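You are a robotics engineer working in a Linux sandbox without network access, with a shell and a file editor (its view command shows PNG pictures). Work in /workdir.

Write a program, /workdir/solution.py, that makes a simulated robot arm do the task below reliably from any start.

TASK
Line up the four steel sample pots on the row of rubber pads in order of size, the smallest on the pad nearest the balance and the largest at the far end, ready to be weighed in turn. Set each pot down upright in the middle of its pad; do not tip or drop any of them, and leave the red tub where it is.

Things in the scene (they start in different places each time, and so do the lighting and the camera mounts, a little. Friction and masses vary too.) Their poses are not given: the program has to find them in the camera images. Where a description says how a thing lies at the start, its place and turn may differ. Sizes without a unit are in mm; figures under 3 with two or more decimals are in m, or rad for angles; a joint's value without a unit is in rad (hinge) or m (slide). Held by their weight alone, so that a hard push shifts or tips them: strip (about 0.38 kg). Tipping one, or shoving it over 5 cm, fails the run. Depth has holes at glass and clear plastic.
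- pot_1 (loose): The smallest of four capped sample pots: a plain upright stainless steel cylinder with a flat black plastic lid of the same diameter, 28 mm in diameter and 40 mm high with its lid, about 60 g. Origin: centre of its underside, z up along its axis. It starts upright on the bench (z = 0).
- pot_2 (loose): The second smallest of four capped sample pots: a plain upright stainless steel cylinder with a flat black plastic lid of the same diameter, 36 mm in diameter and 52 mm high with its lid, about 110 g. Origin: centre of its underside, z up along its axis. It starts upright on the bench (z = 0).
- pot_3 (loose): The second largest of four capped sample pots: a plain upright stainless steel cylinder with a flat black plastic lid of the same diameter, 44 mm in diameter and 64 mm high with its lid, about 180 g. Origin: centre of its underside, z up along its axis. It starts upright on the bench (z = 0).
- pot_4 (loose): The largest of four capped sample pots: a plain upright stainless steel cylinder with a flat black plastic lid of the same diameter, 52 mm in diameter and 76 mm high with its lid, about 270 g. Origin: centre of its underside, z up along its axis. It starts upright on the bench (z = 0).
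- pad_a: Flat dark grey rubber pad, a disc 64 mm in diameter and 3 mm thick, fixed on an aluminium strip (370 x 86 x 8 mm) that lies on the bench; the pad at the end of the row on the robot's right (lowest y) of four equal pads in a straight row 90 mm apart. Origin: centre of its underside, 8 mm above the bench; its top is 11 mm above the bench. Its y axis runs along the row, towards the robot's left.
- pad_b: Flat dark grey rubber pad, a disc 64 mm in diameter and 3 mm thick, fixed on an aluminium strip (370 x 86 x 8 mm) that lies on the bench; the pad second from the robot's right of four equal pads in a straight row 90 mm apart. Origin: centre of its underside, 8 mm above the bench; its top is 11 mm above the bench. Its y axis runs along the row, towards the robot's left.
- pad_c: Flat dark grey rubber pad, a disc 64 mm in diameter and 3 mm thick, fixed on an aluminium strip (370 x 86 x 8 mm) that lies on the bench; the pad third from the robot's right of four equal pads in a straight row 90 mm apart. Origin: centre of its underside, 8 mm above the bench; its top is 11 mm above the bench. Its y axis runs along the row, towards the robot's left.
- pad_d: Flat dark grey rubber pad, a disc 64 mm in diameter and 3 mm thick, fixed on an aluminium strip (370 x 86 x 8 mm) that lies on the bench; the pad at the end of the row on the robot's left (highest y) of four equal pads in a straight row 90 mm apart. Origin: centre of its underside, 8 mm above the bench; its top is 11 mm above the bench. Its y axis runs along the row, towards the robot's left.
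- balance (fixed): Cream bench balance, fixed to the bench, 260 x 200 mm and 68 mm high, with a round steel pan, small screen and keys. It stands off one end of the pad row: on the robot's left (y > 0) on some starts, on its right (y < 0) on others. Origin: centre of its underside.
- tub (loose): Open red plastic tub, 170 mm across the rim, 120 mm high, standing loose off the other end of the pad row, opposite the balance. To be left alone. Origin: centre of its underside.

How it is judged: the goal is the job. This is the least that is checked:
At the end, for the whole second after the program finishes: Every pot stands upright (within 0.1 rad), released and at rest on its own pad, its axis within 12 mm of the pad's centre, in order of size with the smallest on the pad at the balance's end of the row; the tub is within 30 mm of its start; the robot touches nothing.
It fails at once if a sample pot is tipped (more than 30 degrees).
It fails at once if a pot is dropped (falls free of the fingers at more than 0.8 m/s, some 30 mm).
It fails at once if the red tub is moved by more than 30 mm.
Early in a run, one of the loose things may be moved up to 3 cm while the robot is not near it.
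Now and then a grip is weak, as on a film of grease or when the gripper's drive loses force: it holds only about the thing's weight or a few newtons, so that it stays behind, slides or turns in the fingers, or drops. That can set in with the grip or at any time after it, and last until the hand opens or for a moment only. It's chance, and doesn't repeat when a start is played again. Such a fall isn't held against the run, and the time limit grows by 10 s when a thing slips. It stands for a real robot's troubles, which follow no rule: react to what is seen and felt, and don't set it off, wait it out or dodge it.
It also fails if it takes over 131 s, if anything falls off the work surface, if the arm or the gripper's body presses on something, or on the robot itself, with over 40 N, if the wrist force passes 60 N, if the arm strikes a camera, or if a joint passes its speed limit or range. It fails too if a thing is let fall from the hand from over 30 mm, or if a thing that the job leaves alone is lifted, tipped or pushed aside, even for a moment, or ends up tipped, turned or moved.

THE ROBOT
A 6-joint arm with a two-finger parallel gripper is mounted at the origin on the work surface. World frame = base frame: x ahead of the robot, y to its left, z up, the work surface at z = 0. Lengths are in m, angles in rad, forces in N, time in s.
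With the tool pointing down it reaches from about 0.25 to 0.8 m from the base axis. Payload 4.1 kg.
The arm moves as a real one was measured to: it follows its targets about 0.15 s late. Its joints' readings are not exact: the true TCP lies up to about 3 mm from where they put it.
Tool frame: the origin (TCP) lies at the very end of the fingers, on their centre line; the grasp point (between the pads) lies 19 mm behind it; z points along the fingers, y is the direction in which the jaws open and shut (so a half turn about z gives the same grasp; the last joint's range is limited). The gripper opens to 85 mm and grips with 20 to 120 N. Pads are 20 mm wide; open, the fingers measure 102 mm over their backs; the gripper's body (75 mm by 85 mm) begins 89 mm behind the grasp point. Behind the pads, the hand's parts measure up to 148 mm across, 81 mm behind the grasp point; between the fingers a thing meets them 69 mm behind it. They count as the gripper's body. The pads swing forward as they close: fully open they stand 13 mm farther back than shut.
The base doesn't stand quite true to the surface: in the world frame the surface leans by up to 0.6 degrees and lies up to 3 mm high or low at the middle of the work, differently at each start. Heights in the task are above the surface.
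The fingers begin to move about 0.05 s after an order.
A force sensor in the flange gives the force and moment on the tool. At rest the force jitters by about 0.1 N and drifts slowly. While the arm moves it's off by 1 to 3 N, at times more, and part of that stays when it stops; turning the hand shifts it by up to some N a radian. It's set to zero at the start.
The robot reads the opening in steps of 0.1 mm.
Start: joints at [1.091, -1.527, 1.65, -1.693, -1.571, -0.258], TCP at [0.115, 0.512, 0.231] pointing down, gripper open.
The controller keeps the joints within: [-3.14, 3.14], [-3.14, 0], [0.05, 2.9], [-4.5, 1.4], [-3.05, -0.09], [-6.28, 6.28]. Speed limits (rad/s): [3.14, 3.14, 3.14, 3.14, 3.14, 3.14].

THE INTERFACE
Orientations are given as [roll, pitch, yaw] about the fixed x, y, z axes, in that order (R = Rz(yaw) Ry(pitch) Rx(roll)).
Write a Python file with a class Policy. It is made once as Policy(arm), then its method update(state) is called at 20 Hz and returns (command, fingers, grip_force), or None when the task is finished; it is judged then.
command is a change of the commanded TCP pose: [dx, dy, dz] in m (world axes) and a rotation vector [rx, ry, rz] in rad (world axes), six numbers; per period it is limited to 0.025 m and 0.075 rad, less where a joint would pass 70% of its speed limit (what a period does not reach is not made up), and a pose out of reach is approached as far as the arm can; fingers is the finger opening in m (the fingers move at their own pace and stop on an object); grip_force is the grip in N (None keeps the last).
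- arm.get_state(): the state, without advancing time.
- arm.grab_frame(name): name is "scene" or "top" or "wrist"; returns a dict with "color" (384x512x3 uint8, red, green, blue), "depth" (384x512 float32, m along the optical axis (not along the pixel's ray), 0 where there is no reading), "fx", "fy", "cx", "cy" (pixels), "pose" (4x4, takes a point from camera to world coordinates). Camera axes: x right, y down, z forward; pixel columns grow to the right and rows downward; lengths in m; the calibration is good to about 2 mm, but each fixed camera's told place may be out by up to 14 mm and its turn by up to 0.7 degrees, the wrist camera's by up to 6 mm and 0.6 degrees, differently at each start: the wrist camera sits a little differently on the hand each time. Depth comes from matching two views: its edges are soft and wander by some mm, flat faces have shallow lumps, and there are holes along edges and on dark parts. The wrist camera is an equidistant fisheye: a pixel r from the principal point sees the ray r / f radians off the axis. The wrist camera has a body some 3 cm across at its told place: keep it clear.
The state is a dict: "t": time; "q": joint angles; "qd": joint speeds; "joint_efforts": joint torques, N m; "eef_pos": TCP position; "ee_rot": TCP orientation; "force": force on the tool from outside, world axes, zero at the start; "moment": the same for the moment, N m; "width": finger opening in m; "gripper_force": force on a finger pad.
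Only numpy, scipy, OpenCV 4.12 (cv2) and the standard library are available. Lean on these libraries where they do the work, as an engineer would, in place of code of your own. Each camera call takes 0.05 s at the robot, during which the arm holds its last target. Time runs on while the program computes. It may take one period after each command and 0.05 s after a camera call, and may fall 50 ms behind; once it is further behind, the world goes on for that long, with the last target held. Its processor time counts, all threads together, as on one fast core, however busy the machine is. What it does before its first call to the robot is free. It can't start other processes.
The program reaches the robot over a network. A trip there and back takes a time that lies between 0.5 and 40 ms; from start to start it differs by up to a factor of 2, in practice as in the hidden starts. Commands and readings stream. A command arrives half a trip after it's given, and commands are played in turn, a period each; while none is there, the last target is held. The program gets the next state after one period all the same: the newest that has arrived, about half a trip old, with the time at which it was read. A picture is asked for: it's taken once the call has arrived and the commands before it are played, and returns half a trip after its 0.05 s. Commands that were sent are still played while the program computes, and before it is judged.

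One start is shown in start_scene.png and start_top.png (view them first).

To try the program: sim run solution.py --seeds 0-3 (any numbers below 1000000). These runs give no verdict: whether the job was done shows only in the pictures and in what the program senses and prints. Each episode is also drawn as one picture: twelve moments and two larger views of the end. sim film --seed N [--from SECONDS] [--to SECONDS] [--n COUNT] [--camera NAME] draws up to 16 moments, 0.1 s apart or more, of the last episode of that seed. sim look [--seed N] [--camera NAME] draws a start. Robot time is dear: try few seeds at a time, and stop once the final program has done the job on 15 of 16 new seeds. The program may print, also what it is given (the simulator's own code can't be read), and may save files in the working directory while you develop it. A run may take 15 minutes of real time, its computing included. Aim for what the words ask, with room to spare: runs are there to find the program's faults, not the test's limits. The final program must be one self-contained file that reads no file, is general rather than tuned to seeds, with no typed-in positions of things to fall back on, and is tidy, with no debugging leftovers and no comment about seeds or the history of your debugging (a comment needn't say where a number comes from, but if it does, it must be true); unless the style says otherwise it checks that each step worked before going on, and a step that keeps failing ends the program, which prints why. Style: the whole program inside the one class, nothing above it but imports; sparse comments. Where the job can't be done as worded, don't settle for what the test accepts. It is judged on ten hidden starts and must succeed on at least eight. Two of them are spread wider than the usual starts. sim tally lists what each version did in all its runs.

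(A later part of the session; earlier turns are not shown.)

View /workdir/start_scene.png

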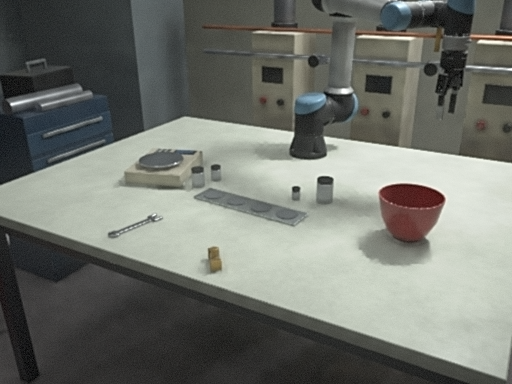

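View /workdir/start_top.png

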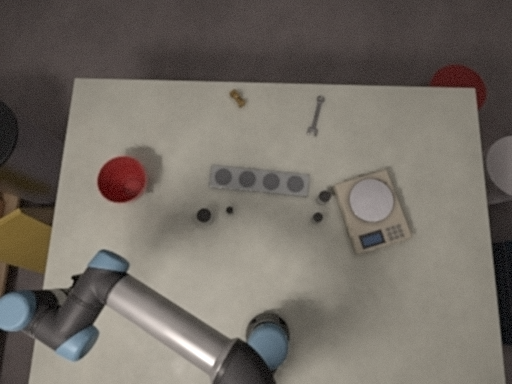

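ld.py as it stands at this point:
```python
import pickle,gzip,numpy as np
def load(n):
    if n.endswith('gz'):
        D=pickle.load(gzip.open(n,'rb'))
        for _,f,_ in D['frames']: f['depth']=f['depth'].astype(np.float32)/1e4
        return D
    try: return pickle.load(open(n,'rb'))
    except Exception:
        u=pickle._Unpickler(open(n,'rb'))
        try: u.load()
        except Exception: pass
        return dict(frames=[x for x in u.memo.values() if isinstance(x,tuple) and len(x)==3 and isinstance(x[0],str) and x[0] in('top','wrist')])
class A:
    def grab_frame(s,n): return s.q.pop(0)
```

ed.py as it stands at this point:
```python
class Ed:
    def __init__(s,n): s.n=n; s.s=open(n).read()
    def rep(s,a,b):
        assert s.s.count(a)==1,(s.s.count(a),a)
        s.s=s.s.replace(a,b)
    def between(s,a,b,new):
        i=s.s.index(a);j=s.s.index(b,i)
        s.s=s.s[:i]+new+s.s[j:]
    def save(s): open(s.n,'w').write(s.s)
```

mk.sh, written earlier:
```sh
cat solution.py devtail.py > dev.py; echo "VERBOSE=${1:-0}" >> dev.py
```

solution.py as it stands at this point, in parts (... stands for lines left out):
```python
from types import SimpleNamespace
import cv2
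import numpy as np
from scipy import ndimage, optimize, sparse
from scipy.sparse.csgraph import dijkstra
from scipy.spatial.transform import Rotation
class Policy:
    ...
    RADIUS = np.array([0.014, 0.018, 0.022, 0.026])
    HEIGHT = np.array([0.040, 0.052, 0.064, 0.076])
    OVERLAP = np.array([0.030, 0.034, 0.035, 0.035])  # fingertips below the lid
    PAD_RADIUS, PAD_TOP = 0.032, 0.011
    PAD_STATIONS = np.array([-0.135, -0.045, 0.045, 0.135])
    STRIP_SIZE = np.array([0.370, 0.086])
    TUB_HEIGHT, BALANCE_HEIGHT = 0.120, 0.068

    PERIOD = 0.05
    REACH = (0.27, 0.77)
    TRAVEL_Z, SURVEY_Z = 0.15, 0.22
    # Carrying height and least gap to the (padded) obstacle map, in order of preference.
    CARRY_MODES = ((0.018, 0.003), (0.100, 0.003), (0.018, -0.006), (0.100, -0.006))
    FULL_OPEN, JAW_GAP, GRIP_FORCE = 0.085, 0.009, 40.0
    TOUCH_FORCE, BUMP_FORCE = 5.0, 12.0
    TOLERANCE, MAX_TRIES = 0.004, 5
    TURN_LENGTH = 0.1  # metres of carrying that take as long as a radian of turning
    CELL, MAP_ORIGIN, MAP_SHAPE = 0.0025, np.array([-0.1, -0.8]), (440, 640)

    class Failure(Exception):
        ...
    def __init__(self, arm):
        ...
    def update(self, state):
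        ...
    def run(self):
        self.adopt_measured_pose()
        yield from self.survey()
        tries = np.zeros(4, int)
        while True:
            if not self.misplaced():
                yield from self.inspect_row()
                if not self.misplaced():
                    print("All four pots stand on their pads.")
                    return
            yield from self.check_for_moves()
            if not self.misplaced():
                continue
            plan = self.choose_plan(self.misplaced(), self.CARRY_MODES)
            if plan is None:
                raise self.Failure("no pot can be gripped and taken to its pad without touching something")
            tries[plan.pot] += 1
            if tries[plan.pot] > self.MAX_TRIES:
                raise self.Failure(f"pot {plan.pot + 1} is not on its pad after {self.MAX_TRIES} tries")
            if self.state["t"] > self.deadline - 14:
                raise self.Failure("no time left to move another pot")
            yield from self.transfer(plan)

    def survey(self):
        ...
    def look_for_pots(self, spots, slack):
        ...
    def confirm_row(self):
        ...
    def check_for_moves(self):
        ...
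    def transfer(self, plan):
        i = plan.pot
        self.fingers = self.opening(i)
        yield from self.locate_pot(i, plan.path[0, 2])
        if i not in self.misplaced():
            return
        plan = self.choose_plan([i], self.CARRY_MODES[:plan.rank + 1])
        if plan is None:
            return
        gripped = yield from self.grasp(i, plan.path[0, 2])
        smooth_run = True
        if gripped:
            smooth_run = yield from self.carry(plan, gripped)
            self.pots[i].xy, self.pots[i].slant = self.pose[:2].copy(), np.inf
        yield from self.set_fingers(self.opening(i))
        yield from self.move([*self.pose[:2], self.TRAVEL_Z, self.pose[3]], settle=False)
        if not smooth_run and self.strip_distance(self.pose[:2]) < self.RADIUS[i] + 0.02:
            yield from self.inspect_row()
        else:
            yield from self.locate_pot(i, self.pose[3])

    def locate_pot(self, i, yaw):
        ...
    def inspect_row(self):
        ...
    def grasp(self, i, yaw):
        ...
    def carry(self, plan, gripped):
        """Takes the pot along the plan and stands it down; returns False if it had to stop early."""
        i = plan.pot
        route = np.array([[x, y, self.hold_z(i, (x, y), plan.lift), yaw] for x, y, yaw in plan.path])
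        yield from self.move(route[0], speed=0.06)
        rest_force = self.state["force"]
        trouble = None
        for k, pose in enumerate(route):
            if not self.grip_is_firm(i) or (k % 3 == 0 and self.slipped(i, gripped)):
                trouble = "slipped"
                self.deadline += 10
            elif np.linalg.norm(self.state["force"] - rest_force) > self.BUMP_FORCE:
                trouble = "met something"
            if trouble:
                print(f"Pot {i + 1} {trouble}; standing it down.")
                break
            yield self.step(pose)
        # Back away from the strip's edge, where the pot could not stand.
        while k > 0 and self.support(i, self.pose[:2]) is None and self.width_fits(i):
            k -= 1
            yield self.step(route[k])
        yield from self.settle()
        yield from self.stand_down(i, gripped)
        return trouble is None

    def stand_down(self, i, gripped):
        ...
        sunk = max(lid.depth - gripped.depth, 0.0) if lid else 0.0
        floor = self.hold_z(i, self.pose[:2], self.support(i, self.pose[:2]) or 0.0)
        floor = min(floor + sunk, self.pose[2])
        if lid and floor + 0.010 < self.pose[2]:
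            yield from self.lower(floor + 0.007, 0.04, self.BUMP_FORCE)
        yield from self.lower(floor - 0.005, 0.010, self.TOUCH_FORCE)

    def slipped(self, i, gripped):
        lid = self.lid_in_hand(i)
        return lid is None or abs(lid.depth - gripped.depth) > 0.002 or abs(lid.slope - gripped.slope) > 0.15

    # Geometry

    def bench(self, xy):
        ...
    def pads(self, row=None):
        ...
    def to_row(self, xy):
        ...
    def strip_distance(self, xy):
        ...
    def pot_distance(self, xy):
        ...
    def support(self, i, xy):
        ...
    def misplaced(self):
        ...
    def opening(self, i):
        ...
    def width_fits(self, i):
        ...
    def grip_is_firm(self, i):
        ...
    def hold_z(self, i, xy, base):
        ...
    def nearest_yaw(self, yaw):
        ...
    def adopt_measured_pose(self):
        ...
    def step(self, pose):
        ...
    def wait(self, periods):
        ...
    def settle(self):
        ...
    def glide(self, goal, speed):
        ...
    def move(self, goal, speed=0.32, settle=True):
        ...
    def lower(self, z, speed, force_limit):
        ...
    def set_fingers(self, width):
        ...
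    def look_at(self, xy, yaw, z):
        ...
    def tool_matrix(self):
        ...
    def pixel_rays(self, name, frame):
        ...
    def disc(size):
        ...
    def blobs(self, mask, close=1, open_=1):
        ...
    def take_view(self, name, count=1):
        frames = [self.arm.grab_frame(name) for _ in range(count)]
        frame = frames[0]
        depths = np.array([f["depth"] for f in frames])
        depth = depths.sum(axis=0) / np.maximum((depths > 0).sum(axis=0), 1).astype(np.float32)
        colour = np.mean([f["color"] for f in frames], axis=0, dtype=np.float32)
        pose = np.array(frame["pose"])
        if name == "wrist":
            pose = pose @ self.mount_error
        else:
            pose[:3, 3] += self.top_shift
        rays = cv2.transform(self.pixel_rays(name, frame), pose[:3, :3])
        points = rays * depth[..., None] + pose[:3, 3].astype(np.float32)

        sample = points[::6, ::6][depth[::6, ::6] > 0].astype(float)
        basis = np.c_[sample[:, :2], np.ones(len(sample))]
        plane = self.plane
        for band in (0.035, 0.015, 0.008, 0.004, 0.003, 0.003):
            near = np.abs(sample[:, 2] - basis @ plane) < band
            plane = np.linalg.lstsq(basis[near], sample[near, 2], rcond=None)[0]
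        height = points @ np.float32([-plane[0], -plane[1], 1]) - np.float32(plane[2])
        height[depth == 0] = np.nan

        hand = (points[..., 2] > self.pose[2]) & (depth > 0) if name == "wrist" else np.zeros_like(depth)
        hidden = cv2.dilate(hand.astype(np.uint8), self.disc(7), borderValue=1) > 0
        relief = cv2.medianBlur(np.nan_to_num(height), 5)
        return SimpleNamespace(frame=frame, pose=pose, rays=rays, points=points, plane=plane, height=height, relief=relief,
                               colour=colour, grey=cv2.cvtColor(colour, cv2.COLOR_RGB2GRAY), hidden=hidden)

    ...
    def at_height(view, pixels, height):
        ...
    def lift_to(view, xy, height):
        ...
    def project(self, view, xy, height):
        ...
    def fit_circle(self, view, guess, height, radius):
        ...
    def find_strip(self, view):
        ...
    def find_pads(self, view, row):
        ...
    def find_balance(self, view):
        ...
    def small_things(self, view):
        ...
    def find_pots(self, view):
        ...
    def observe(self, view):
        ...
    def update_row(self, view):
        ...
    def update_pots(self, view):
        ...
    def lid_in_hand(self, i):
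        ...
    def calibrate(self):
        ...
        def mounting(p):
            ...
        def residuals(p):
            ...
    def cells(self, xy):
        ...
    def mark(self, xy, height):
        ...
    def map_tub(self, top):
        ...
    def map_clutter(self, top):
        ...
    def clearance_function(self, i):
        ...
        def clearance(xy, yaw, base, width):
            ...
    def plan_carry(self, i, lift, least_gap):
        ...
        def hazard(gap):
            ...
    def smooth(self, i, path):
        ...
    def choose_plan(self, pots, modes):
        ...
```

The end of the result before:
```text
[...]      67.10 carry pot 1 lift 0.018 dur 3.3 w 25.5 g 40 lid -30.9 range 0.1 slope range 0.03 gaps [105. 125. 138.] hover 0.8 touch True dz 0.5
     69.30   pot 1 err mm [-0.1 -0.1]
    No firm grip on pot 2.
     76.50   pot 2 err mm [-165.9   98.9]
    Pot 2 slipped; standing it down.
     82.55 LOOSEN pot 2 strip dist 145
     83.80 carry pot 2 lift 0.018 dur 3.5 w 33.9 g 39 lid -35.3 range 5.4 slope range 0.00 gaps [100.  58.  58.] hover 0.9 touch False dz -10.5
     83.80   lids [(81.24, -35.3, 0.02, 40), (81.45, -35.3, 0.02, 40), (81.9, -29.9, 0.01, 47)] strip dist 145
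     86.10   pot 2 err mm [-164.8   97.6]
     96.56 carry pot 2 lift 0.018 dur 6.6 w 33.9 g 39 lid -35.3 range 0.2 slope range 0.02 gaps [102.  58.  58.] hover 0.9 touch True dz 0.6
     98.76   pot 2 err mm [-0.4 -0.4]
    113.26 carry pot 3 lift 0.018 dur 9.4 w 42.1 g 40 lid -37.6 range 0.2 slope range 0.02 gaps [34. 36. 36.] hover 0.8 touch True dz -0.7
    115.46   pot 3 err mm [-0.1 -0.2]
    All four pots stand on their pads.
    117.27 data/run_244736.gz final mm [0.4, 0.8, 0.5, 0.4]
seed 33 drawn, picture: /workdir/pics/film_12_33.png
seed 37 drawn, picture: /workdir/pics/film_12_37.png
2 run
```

```bash
cd /workdir; python3 - <<'E'
from ld import *
D=load('data/run_244736.gz')
for st,p,f in D['log']:
    if 73.3<st['t']<75 or 80.9<st['t']<82.3: print('%.2f z %.1f Fz %.1f cmd %.1f w %.1f g %.1f'%(st['t'],st['eef_pos'][2]*1e3,st['force'][2],f*1e3,st['width']*1e3,st['gripper_force']))
E
sim film --seed 37 --from 47.6 --to 51 --n 12 --camera wrist
```

View /workdir/pics/film_12_33.png

```text
73.35 z 16.9 Fz 0.1 cmd 54.0 w 54.0 g 0.0
73.40 z 16.5 Fz 0.2 cmd 51.0 w 54.0 g 0.0
73.45 z 16.2 Fz 0.9 cmd 48.0 w 54.0 g 0.0
73.50 z 16.1 Fz 0.5 cmd 45.0 w 51.1 g 0.0
73.55 z 16.0 Fz 0.3 cmd 42.0 w 48.2 g 0.0
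73.60 z 16.0 Fz 0.4 cmd 39.0 w 45.2 g 0.0
73.65 z 16.0 Fz 0.6 cmd 36.0 w 42.2 g 0.0
73.70 z 16.0 Fz 0.7 cmd 33.0 w 39.2 g 0.0
73.75 z 16.0 Fz 0.3 cmd 30.0 w 36.2 g 0.1
73.80 z 16.3 Fz 6.3 cmd 27.0 w 33.9 g 39.1
73.85 z 16.3 Fz 6.5 cmd 26.0 w 33.9 g 39.2
73.90 z 16.3 Fz 6.1 cmd 26.0 w 33.9 g 39.2
73.95 z 16.3 Fz 6.4 cmd 26.0 w 33.9 g 39.2
74.00 z 16.3 Fz 5.3 cmd 26.0 w 33.9 g 39.9
74.05 z 16.2 Fz 0.4 cmd 26.0 w 35.4 g 9.7
74.10 z 16.1 Fz 0.5 cmd 26.0 w 35.6 g 5.3
74.15 z 16.1 Fz 0.8 cmd 26.0 w 35.6 g 5.3
74.20 z 16.1 Fz 1.0 cmd 29.0 w 35.6 g 5.3
74.25 z 16.1 Fz 0.8 cmd 32.0 w 35.6 g 5.3
74.30 z 16.3 Fz 4.2 cmd 35.0 w 33.8 g 41.0
74.35 z 16.3 Fz 5.0 cmd 38.0 w 33.8 g 41.0
74.40 z 16.1 Fz 1.9 cmd 41.0 w 35.0 g 16.9
74.45 z 16.0 Fz 0.4 cmd 44.0 w 37.9 g 0.0
74.50 z 16.0 Fz 0.3 cmd 47.0 w 40.9 g 0.0
74.55 z 16.0 Fz 0.3 cmd 50.0 w 43.9 g 0.0
74.60 z 16.0 Fz 0.4 cmd 53.0 w 46.9 g 0.0
74.65 z 16.0 Fz 0.2 cmd 54.0 w 49.8 g 0.0
74.70 z 16.0 Fz 0.2 cmd 54.0 w 52.8 g 0.0
74.75 z 16.0 Fz 0.3 cmd 54.0 w 54.0 g 0.0
74.80 z 16.0 Fz 0.4 cmd 54.0 w 54.0 g 0.0
74.85 z 16.0 Fz 0.4 cmd 54.0 w 54.0 g 0.0
74.90 z 16.0 Fz 0.2 cmd 54.0 w 54.0 g 0.0
74.95 z 16.0 Fz 0.3 cmd 54.0 w 54.0 g 0.0
80.94 z 31.6 Fz -1.6 cmd 26.0 w 33.9 g 39.9
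80.99 z 32.7 Fz -1.5 cmd 26.0 w 33.9 g 39.9
81.04 z 33.3 Fz -1.7 cmd 26.0 w 33.9 g 39.9
81.09 z 33.6 Fz -2.0 cmd 26.0 w 33.9 g 39.9
81.14 z 33.7 Fz -1.9 cmd 26.0 w 33.9 g 39.9
81.19 z 33.8 Fz -1.9 cmd 26.0 w 33.9 g 39.9
81.24 z 33.9 Fz -2.0 cmd 26.0 w 33.9 g 39.9
81.35 z 33.9 Fz -1.9 cmd 26.0 w 33.9 g 39.9
81.40 z 33.9 Fz -2.0 cmd 26.0 w 33.9 g 39.9
81.45 z 33.9 Fz -1.9 cmd 26.0 w 33.9 g 39.9
81.55 z 33.9 Fz -2.0 cmd 26.0 w 33.9 g 39.9
81.60 z 33.9 Fz -2.2 cmd 26.0 w 33.8 g 39.9
81.65 z 33.9 Fz -1.7 cmd 26.0 w 35.4 g 10.7
81.70 z 33.9 Fz -2.1 cmd 26.0 w 35.4 g 10.2
81.75 z 33.9 Fz -2.2 cmd 26.0 w 33.3 g 47.2
81.80 z 33.9 Fz -1.8 cmd 26.0 w 33.3 g 47.2
81.85 z 33.9 Fz -1.7 cmd 26.0 w 33.3 g 47.2
81.90 z 33.9 Fz -1.7 cmd 26.0 w 33.3 g 47.2
82.00 z 33.9 Fz -1.3 cmd 26.0 w 33.3 g 47.2
82.05 z 33.6 Fz -1.5 cmd 26.0 w 33.3 g 47.2
82.10 z 32.6 Fz -1.1 cmd 26.0 w 33.3 g 47.2
82.15 z 31.3 Fz -0.7 cmd 26.0 w 33.3 g 47.2
82.20 z 30.0 Fz -1.0 cmd 26.0 w 33.3 g 47.2
82.25 z 29.2 Fz -1.1 cmd 26.0 w 33.3 g 47.2
picture: /workdir/pics/part_5_37.png
```

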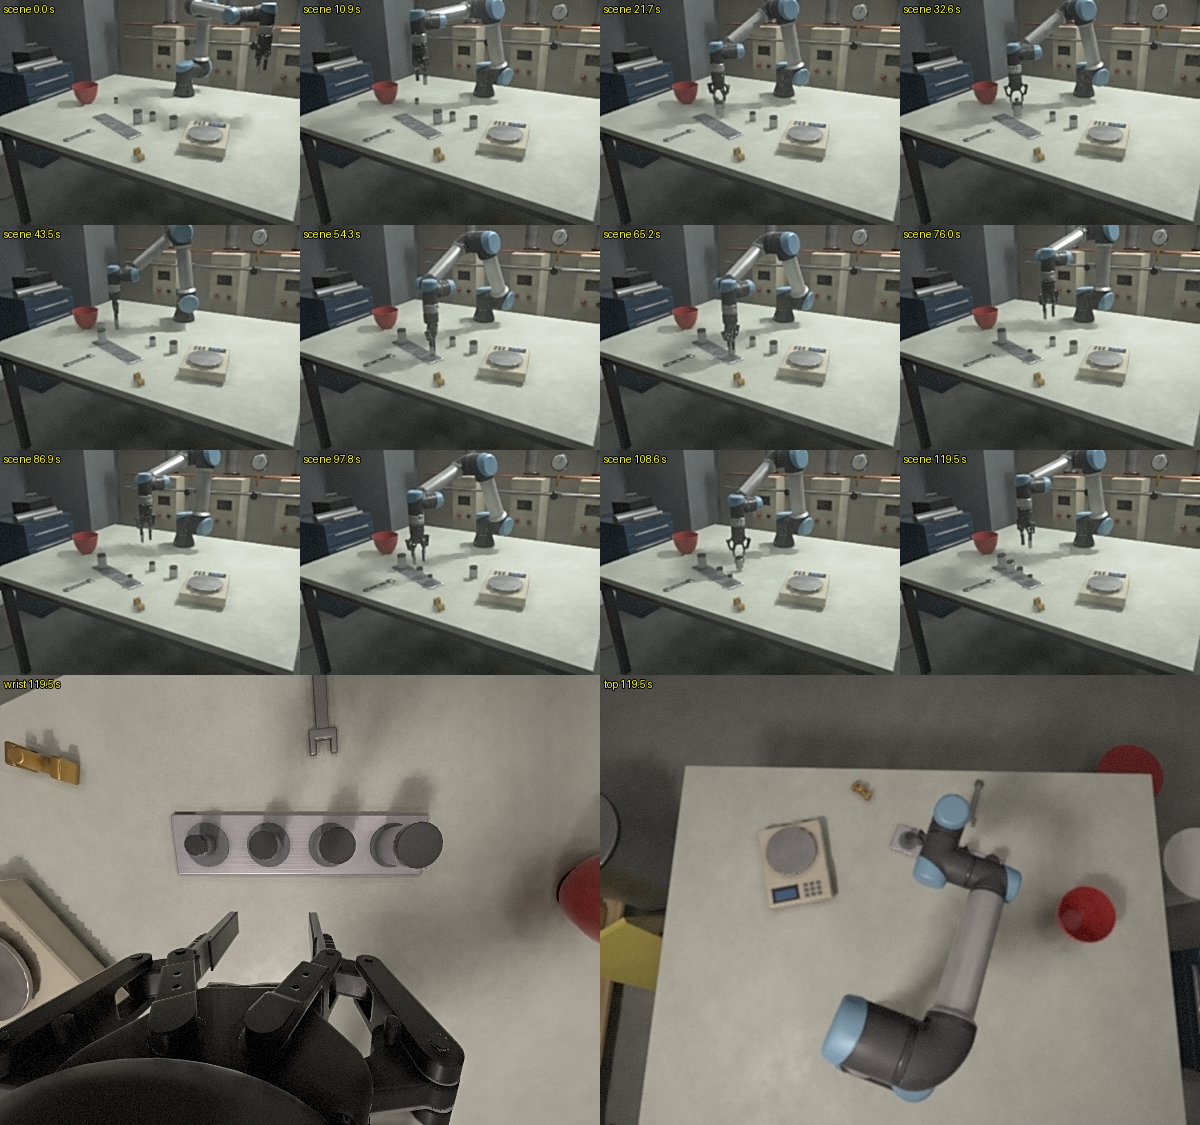

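```bash
cd /workdir; python3 - <<'E'
from ed import Ed
e=Ed('solution.py')
e.rep("""    # Carrying height and least gap to the (padded) obstacle map, in order of preference.
    CARRY_MODES = ((0.018, 0.003), (0.100, 0.003), (0.018, -0.006), (0.100, -0.006))
""","""    LOW, HIGH = 0.018, 0.100
    # Carrying height and least gap to the (padded) obstacle map, in order of preference.
    CARRY_MODES = ((LOW, 0.003), (HIGH, 0.003), (LOW, -0.006), (HIGH, -0.006))
""")
e.between("        # Back away from","    def slipped",'''        # Back up until the pot is over a place where it can stand.
        places = (0.0, self.PAD_TOP) if plan.lift == self.LOW else (self.PAD_TOP,)
        while k > 0 and self.support(i, self.pose[:2]) not in places and self.width_fits(i):
            k -= 1
            yield self.step(route[k])
        yield from self.settle()
        yield from self.stand_down(i, gripped)
        return trouble is None

    def stand_down(self, i, gripped):
        """Lowers the pot until it touches, allowing for how far it has sunk in the fingers."""
        lid = self.lid_in_hand(i)
        if lid is None and not self.width_fits(i):
            return
        sunk = max(lid.depth - gripped.depth, 0.0) if lid else 0.0
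        support = self.support(i, self.pose[:2])
        lowest, highest = (0.0, self.PAD_TOP) if support is None else (support, support)
        on_bench = self.hold_z(i, self.pose[:2], 0.0) + sunk
        if lid and self.pose[2] > on_bench + highest + 0.010:
            yield from self.lower(on_bench + highest + 0.007, 0.04, self.BUMP_FORCE)
        yield from self.lower(min(on_bench + lowest, self.pose[2]) - 0.005, 0.010, self.TOUCH_FORCE)

''')
e.rep("self.deadline - 14","self.deadline - 16")
e.rep("        smooth_run = True\n","        uneventful = True\n")
e.rep("smooth_run = yield","uneventful = yield")
e.rep("if not smooth_run and","if not uneventful and")
e.rep("""        relief = cv2.medianBlur(np.nan_to_num(height), 5)
        return SimpleNamespace(frame=frame, pose=pose, rays=rays, points=points, plane=plane, height=height, relief=relief,
                               colour=colour, grey=cv2.cvtColor(colour, cv2.COLOR_RGB2GRAY), hidden=hidden)""",
"""        return SimpleNamespace(frame=frame, pose=pose, rays=rays, points=points, plane=plane, hidden=hidden,
                               height=height, relief=cv2.medianBlur(np.nan_to_num(height), 5),
                               colour=colour, grey=cv2.cvtColor(colour, cv2.COLOR_RGB2GRAY))""")
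e.save()
E
sh mk.sh 0; (cat dev.py; echo "Policy.CARRY_MODES=Policy.CARRY_MODES[1::2]") > high.py; sim run high.py --seeds 40; awk 'length>120' solution.py; sed -n 1,260p solution.py
```

```text
seed 40: ran (91.63 s, 1.76 s of it while the program computed)
  peaks (forces smoothed over 0.04 s; joint_speed as a share of its limit): {'wrist_N': 10.49, 'joint_speed': 0.51}
  printed:
      8.57 cal mm [ 3.1 -0.1 -1.2] deg [0.16 0.16 0.43] plane [-0.0072 -0.0073  0.0041] row [0.662 0.058 1.639] True
     10.07  pot 3 moved [-2.3 -5.3] slant 0.23
     11.72 confirm True [0.6, 0.2, 0.6, 1.0]
     11.72 surveyed; top shift [17.3 12.2  0. ]
     13.93  row moved 2.2
     28.06 carry pot 1 lift 0.1 dur 11.0 w 25.7 g 40 lid -28.5 range 0.2 slope range 0.04 gaps [ 31. 376. 146.] hover 1.4 touch True dz 0.8
     30.31   pot 1 err mm [-1.9  0.1]
     45.77 carry pot 2 lift 0.1 dur 10.7 w 34.1 g 39 lid -33.7 range 0.2 slope range 0.01 gaps [147. 289.  58.] hover 1.3 touch True dz 0.8
     48.02   pot 2 err mm [-1.3  0. ]
     66.86 carry pot 4 lift 0.1 dur 14.0 w 50.2 g 40 lid -36.2 range 0.2 slope range 0.01 gaps [ 35. 109.  73.] hover 1.1 touch True dz 2.1
     68.96   pot 4 err mm [-0.2 -0.2]
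     70.48  pot 3 moved [1.9 5.9] slant 0.01
     85.08 carry pot 3 lift 0.1 dur 11.4 w 42.2 g 40 lid -36.4 range 0.1 slope range 0.01 gaps [36. 71. 44.] hover 1.4 touch True dz 0.2
     87.28   pot 3 err mm [-0.3  0.7]
     89.49  row moved 2.3
    All four pots stand on their pads.
     89.49 data/run_226761.gz final mm [2.6, 1.7, 2.4, 2.7]
seed 40 drawn, picture: /workdir/pics/film_13_40.png
1 run
            if old is None or pot.slant < old.slant + 0.03 or np.linalg.norm(pot.xy - old.xy) > 0.004 + 0.02 * pot.slant:
from types import SimpleNamespace

import cv2
import numpy as np
from scipy import ndimage, optimize, sparse
from scipy.sparse.csgraph import dijkstra
from scipy.spatial.transform import Rotation


class Policy:
    """Lines the sample pots up on the pads, the smallest nearest the balance.

    Poses are (x, y, z, yaw) with the tool pointing down; heights are above the bench.
    """

    RADIUS = np.array([0.014, 0.018, 0.022, 0.026])
    HEIGHT = np.array([0.040, 0.052, 0.064, 0.076])
    OVERLAP = np.array([0.030, 0.034, 0.035, 0.035])  # fingertips below the lid
    PAD_RADIUS, PAD_TOP = 0.032, 0.011
    PAD_STATIONS = np.array([-0.135, -0.045, 0.045, 0.135])
    STRIP_SIZE = np.array([0.370, 0.086])
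    TUB_HEIGHT, BALANCE_HEIGHT = 0.120, 0.068

    PERIOD = 0.05
    REACH = (0.27, 0.77)
    TRAVEL_Z, SURVEY_Z = 0.15, 0.22
    LOW, HIGH = 0.018, 0.100
    # Carrying height and least gap to the (padded) obstacle map, in order of preference.
    CARRY_MODES = ((LOW, 0.003), (HIGH, 0.003), (LOW, -0.006), (HIGH, -0.006))
    FULL_OPEN, JAW_GAP, GRIP_FORCE = 0.085, 0.009, 40.0
    TOUCH_FORCE, BUMP_FORCE = 5.0, 12.0
    TOLERANCE, MAX_TRIES = 0.004, 5
    TURN_LENGTH = 0.1  # metres of carrying that take as long as a radian of turning
    CELL, MAP_ORIGIN, MAP_SHAPE = 0.0025, np.array([-0.1, -0.8]), (440, 640)

    class Failure(Exception):
        pass

    def __init__(self, arm):
        self.arm = arm
        self.state = self.pose = self.rotation = None
        self.fingers = self.FULL_OPEN
        self.deadline = 131.0
        self.rays = {}
        self.mount_error = np.eye(4)
        self.camera_in_tool = None
        self.top_shift = np.zeros(3)
        self.plane = np.zeros(3)
        self.row = None  # x, y and heading towards the largest pot's pad
        self.pots = {}
        self.clutter = np.zeros(self.MAP_SHAPE, np.float32)
        self.job = self.run()

    def update(self, state):
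        self.state = state
        try:
            command = next(self.job, None)
        except self.Failure as reason:
            print(f"Stopped: {reason}")
            return None
        return None if command is None else (command, self.fingers, self.GRIP_FORCE)

    # The job

    def run(self):
        self.adopt_measured_pose()
        yield from self.survey()
        tries = np.zeros(4, int)
        while True:
            if not self.misplaced():
                yield from self.inspect_row()
                if not self.misplaced():
                    print("All four pots stand on their pads.")
                    return
            yield from self.check_for_moves()
            if not self.misplaced():
                continue
            plan = self.choose_plan(self.misplaced(), self.CARRY_MODES)
            if plan is None:
                raise self.Failure("no pot can be gripped and taken to its pad without touching something")
            tries[plan.pot] += 1
            if tries[plan.pot] > self.MAX_TRIES:
                raise self.Failure(f"pot {plan.pot + 1} is not on its pad after {self.MAX_TRIES} tries")
            if self.state["t"] > self.deadline - 16:
                raise self.Failure("no time left to move another pot")
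            yield from self.transfer(plan)

    def survey(self):
        top = self.take_view("top", count=5)
        self.row = rough_row = self.find_strip(top)
        if self.row is None:
            raise self.Failure("the top camera does not see the strip")
        if self.to_row(self.find_balance(top).mean(axis=0))[0] > 0:
            self.row[2] += np.pi
        spots = self.small_things(top)

        for _ in range(3):
            self.pots.clear()
            if (yield from self.calibrate()):
                yield from self.look_for_pots(spots, 0.035)
                if (yield from self.confirm_row()):
                    break
            print("The views of the pads disagree; surveying again.")
        else:
            raise self.Failure("the wrist camera could not be calibrated on the pads")

        # The median, because one thing may have been moved since the top view was taken.
        offsets = [min((pot.xy - spot for spot in spots), key=np.linalg.norm) for pot in self.pots.values() if spots]
        self.top_shift[:2] = np.median(offsets + [self.row[:2] - rough_row[:2]], axis=0)
        top.pose[:3, 3] += self.top_shift
        top.points += self.top_shift
        if len(self.pots) < 4:
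            yield from self.look_for_pots(self.small_things(top) + self.small_things(self.take_view("top", 3)), 0.015)
        if len(self.pots) < 4:
            raise self.Failure(f"only {len(self.pots)} of the four pots were found")
        self.map_clutter(top)

    def look_for_pots(self, spots, slack):
        """Visits the spots that lie more than slack from every known pot, until all four are known."""
        spots = list(spots)
        while spots and len(self.pots) < 4:
            spot = spots.pop(int(np.argmin(np.linalg.norm(spots - self.pose[:2], axis=1))))
            if self.pot_distance(spot) > slack:
                self.update_pots((yield from self.look_at(spot, self.pose[3], self.SURVEY_Z)))

    def confirm_row(self):
        """Checks the calibration and the row from a hand angle that the fit did not use."""
        view = yield from self.look_at(self.row[:2], self.pose[3] - np.pi / 3, self.SURVEY_Z)
        errors = [np.linalg.norm(xy - self.pads()[k]) for k, xy in self.find_pads(view, self.row).items()]
        self.update_pots(view)
        return len(errors) >= 2 and np.median(errors) < 0.003

    def check_for_moves(self):
        top = self.take_view("top")
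        self.map_tub(top)
        for spot in self.small_things(top):
            if 0.015 < self.pot_distance(spot) < 0.045:
                self.observe((yield from self.look_at(spot, self.pose[3], self.SURVEY_Z)))

    def transfer(self, plan):
        i = plan.pot
        self.fingers = self.opening(i)
        yield from self.locate_pot(i, plan.path[0, 2])
        if i not in self.misplaced():
            return
        plan = self.choose_plan([i], self.CARRY_MODES[:plan.rank + 1])
        if plan is None:
            return
        gripped = yield from self.grasp(i, plan.path[0, 2])
        uneventful = True
        if gripped:
            uneventful = yield from self.carry(plan, gripped)
            self.pots[i].xy, self.pots[i].slant = self.pose[:2].copy(), np.inf
        yield from self.set_fingers(self.opening(i))
        yield from self.move([*self.pose[:2], self.TRAVEL_Z, self.pose[3]], settle=False)
        if not uneventful and self.strip_distance(self.pose[:2]) < self.RADIUS[i] + 0.02:
            yield from self.inspect_row()
        else:
            yield from self.locate_pot(i, self.pose[3])

    def locate_pot(self, i, yaw):
        for turn, z in ((0, self.TRAVEL_Z), (np.pi / 2, self.SURVEY_Z)):
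            view = yield from self.look_at(self.pots[i].xy, yaw - np.sign(yaw) * turn, z)
            if i in self.observe(view):
                return
        raise self.Failure(f"pot {i + 1} is not seen standing where it was")

    def inspect_row(self):
        """Measures the row afresh, with the pots on and beside it."""
        yaw = self.nearest_yaw(self.row[2] + np.pi / 2)
        for z in (self.TRAVEL_Z, self.SURVEY_Z):
            view = yield from self.look_at(self.row[:2], yaw, z)
            if self.update_row(view):
                break
        else:
            raise self.Failure("the row of pads is not seen where it was")
        seen = self.update_pots(view)
        for i in set(range(4)) - set(seen):
            if self.strip_distance(self.pots[i].xy) < self.RADIUS[i] + 0.02:
                yield from self.locate_pot(i, yaw)

    def grasp(self, i, yaw):
        """Grips pot i; returns how its lid lies in the hand, or None if there is no sound grip."""
        pot = self.pots[i]
        lid_z = self.bench(pot.xy) + pot.base + self.HEIGHT[i]
        yield from self.move([*pot.xy, self.TRAVEL_Z, yaw], settle=False)
        yield from self.move([*pot.xy, lid_z + 0.015, yaw])
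        for _ in range(3):
            seen = self.find_pots(self.take_view("wrist")).get(i)
            if seen and np.linalg.norm(seen.xy - pot.xy) < self.JAW_GAP / 2:
                break
        else:
            print(f"Pot {i + 1} is not seen under the hand.")
            return None
        if (yield from self.lower(self.hold_z(i, pot.xy, pot.base), 0.07, self.BUMP_FORCE)):
            print(f"The fingers met something beside pot {i + 1}.")
            return None
        yield from self.set_fingers(2 * self.RADIUS[i] - 0.010)
        lid = self.lid_in_hand(i) if self.grip_is_firm(i) else None
        if lid is None:
            print(f"No firm grip on pot {i + 1}.")
        return lid

    def carry(self, plan, gripped):
        """Takes the pot along the plan and stands it down; returns False if it had to stop early."""
        i = plan.pot
        route = np.array([[x, y, self.hold_z(i, (x, y), plan.lift), yaw] for x, y, yaw in plan.path])
        yield from self.move(route[0], speed=0.06)
        rest_force = self.state["force"]
        trouble = None
        for k, pose in enumerate(route):
            if not self.grip_is_firm(i) or (k % 3 == 0 and self.slipped(i, gripped)):
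                trouble = "slipped"
                self.deadline += 10
            elif np.linalg.norm(self.state["force"] - rest_force) > self.BUMP_FORCE:
                trouble = "met something"
            if trouble:
                print(f"Pot {i + 1} {trouble}; standing it down.")
                break
            yield self.step(pose)
        # Back up until the pot is over a place where it can stand.
        places = (0.0, self.PAD_TOP) if plan.lift == self.LOW else (self.PAD_TOP,)
        while k > 0 and self.support(i, self.pose[:2]) not in places and self.width_fits(i):
            k -= 1
            yield self.step(route[k])
        yield from self.settle()
        yield from self.stand_down(i, gripped)
        return trouble is None

    def stand_down(self, i, gripped):
        """Lowers the pot until it touches, allowing for how far it has sunk in the fingers."""
        lid = self.lid_in_hand(i)
        if lid is None and not self.width_fits(i):
            return
        sunk = max(lid.depth - gripped.depth, 0.0) if lid else 0.0
        support = self.support(i, self.pose[:2])
        lowest, highest = (0.0, self.PAD_TOP) if support is None else (support, support)
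        on_bench = self.hold_z(i, self.pose[:2], 0.0) + sunk
        if lid and self.pose[2] > on_bench + highest + 0.010:
            yield from self.lower(on_bench + highest + 0.007, 0.04, self.BUMP_FORCE)
        yield from self.lower(min(on_bench + lowest, self.pose[2]) - 0.005, 0.010, self.TOUCH_FORCE)

    def slipped(self, i, gripped):
        lid = self.lid_in_hand(i)
        return lid is None or abs(lid.depth - gripped.depth) > 0.002 or abs(lid.slope - gripped.slope) > 0.15

    # Geometry

    def bench(self, xy):
        return self.plane @ [xy[0], xy[1], 1.0]

    def pads(self, row=None):
        x, y, heading = self.row if row is None else row
        return [x, y] + np.outer(self.PAD_STATIONS, [np.cos(heading), np.sin(heading)])

    def to_row(self, xy):
        c, s = np.cos(self.row[2]), np.sin(self.row[2])
        return (xy - self.row[:2]) @ np.array([[c, -s], [s, c]])

    def strip_distance(self, xy):
```

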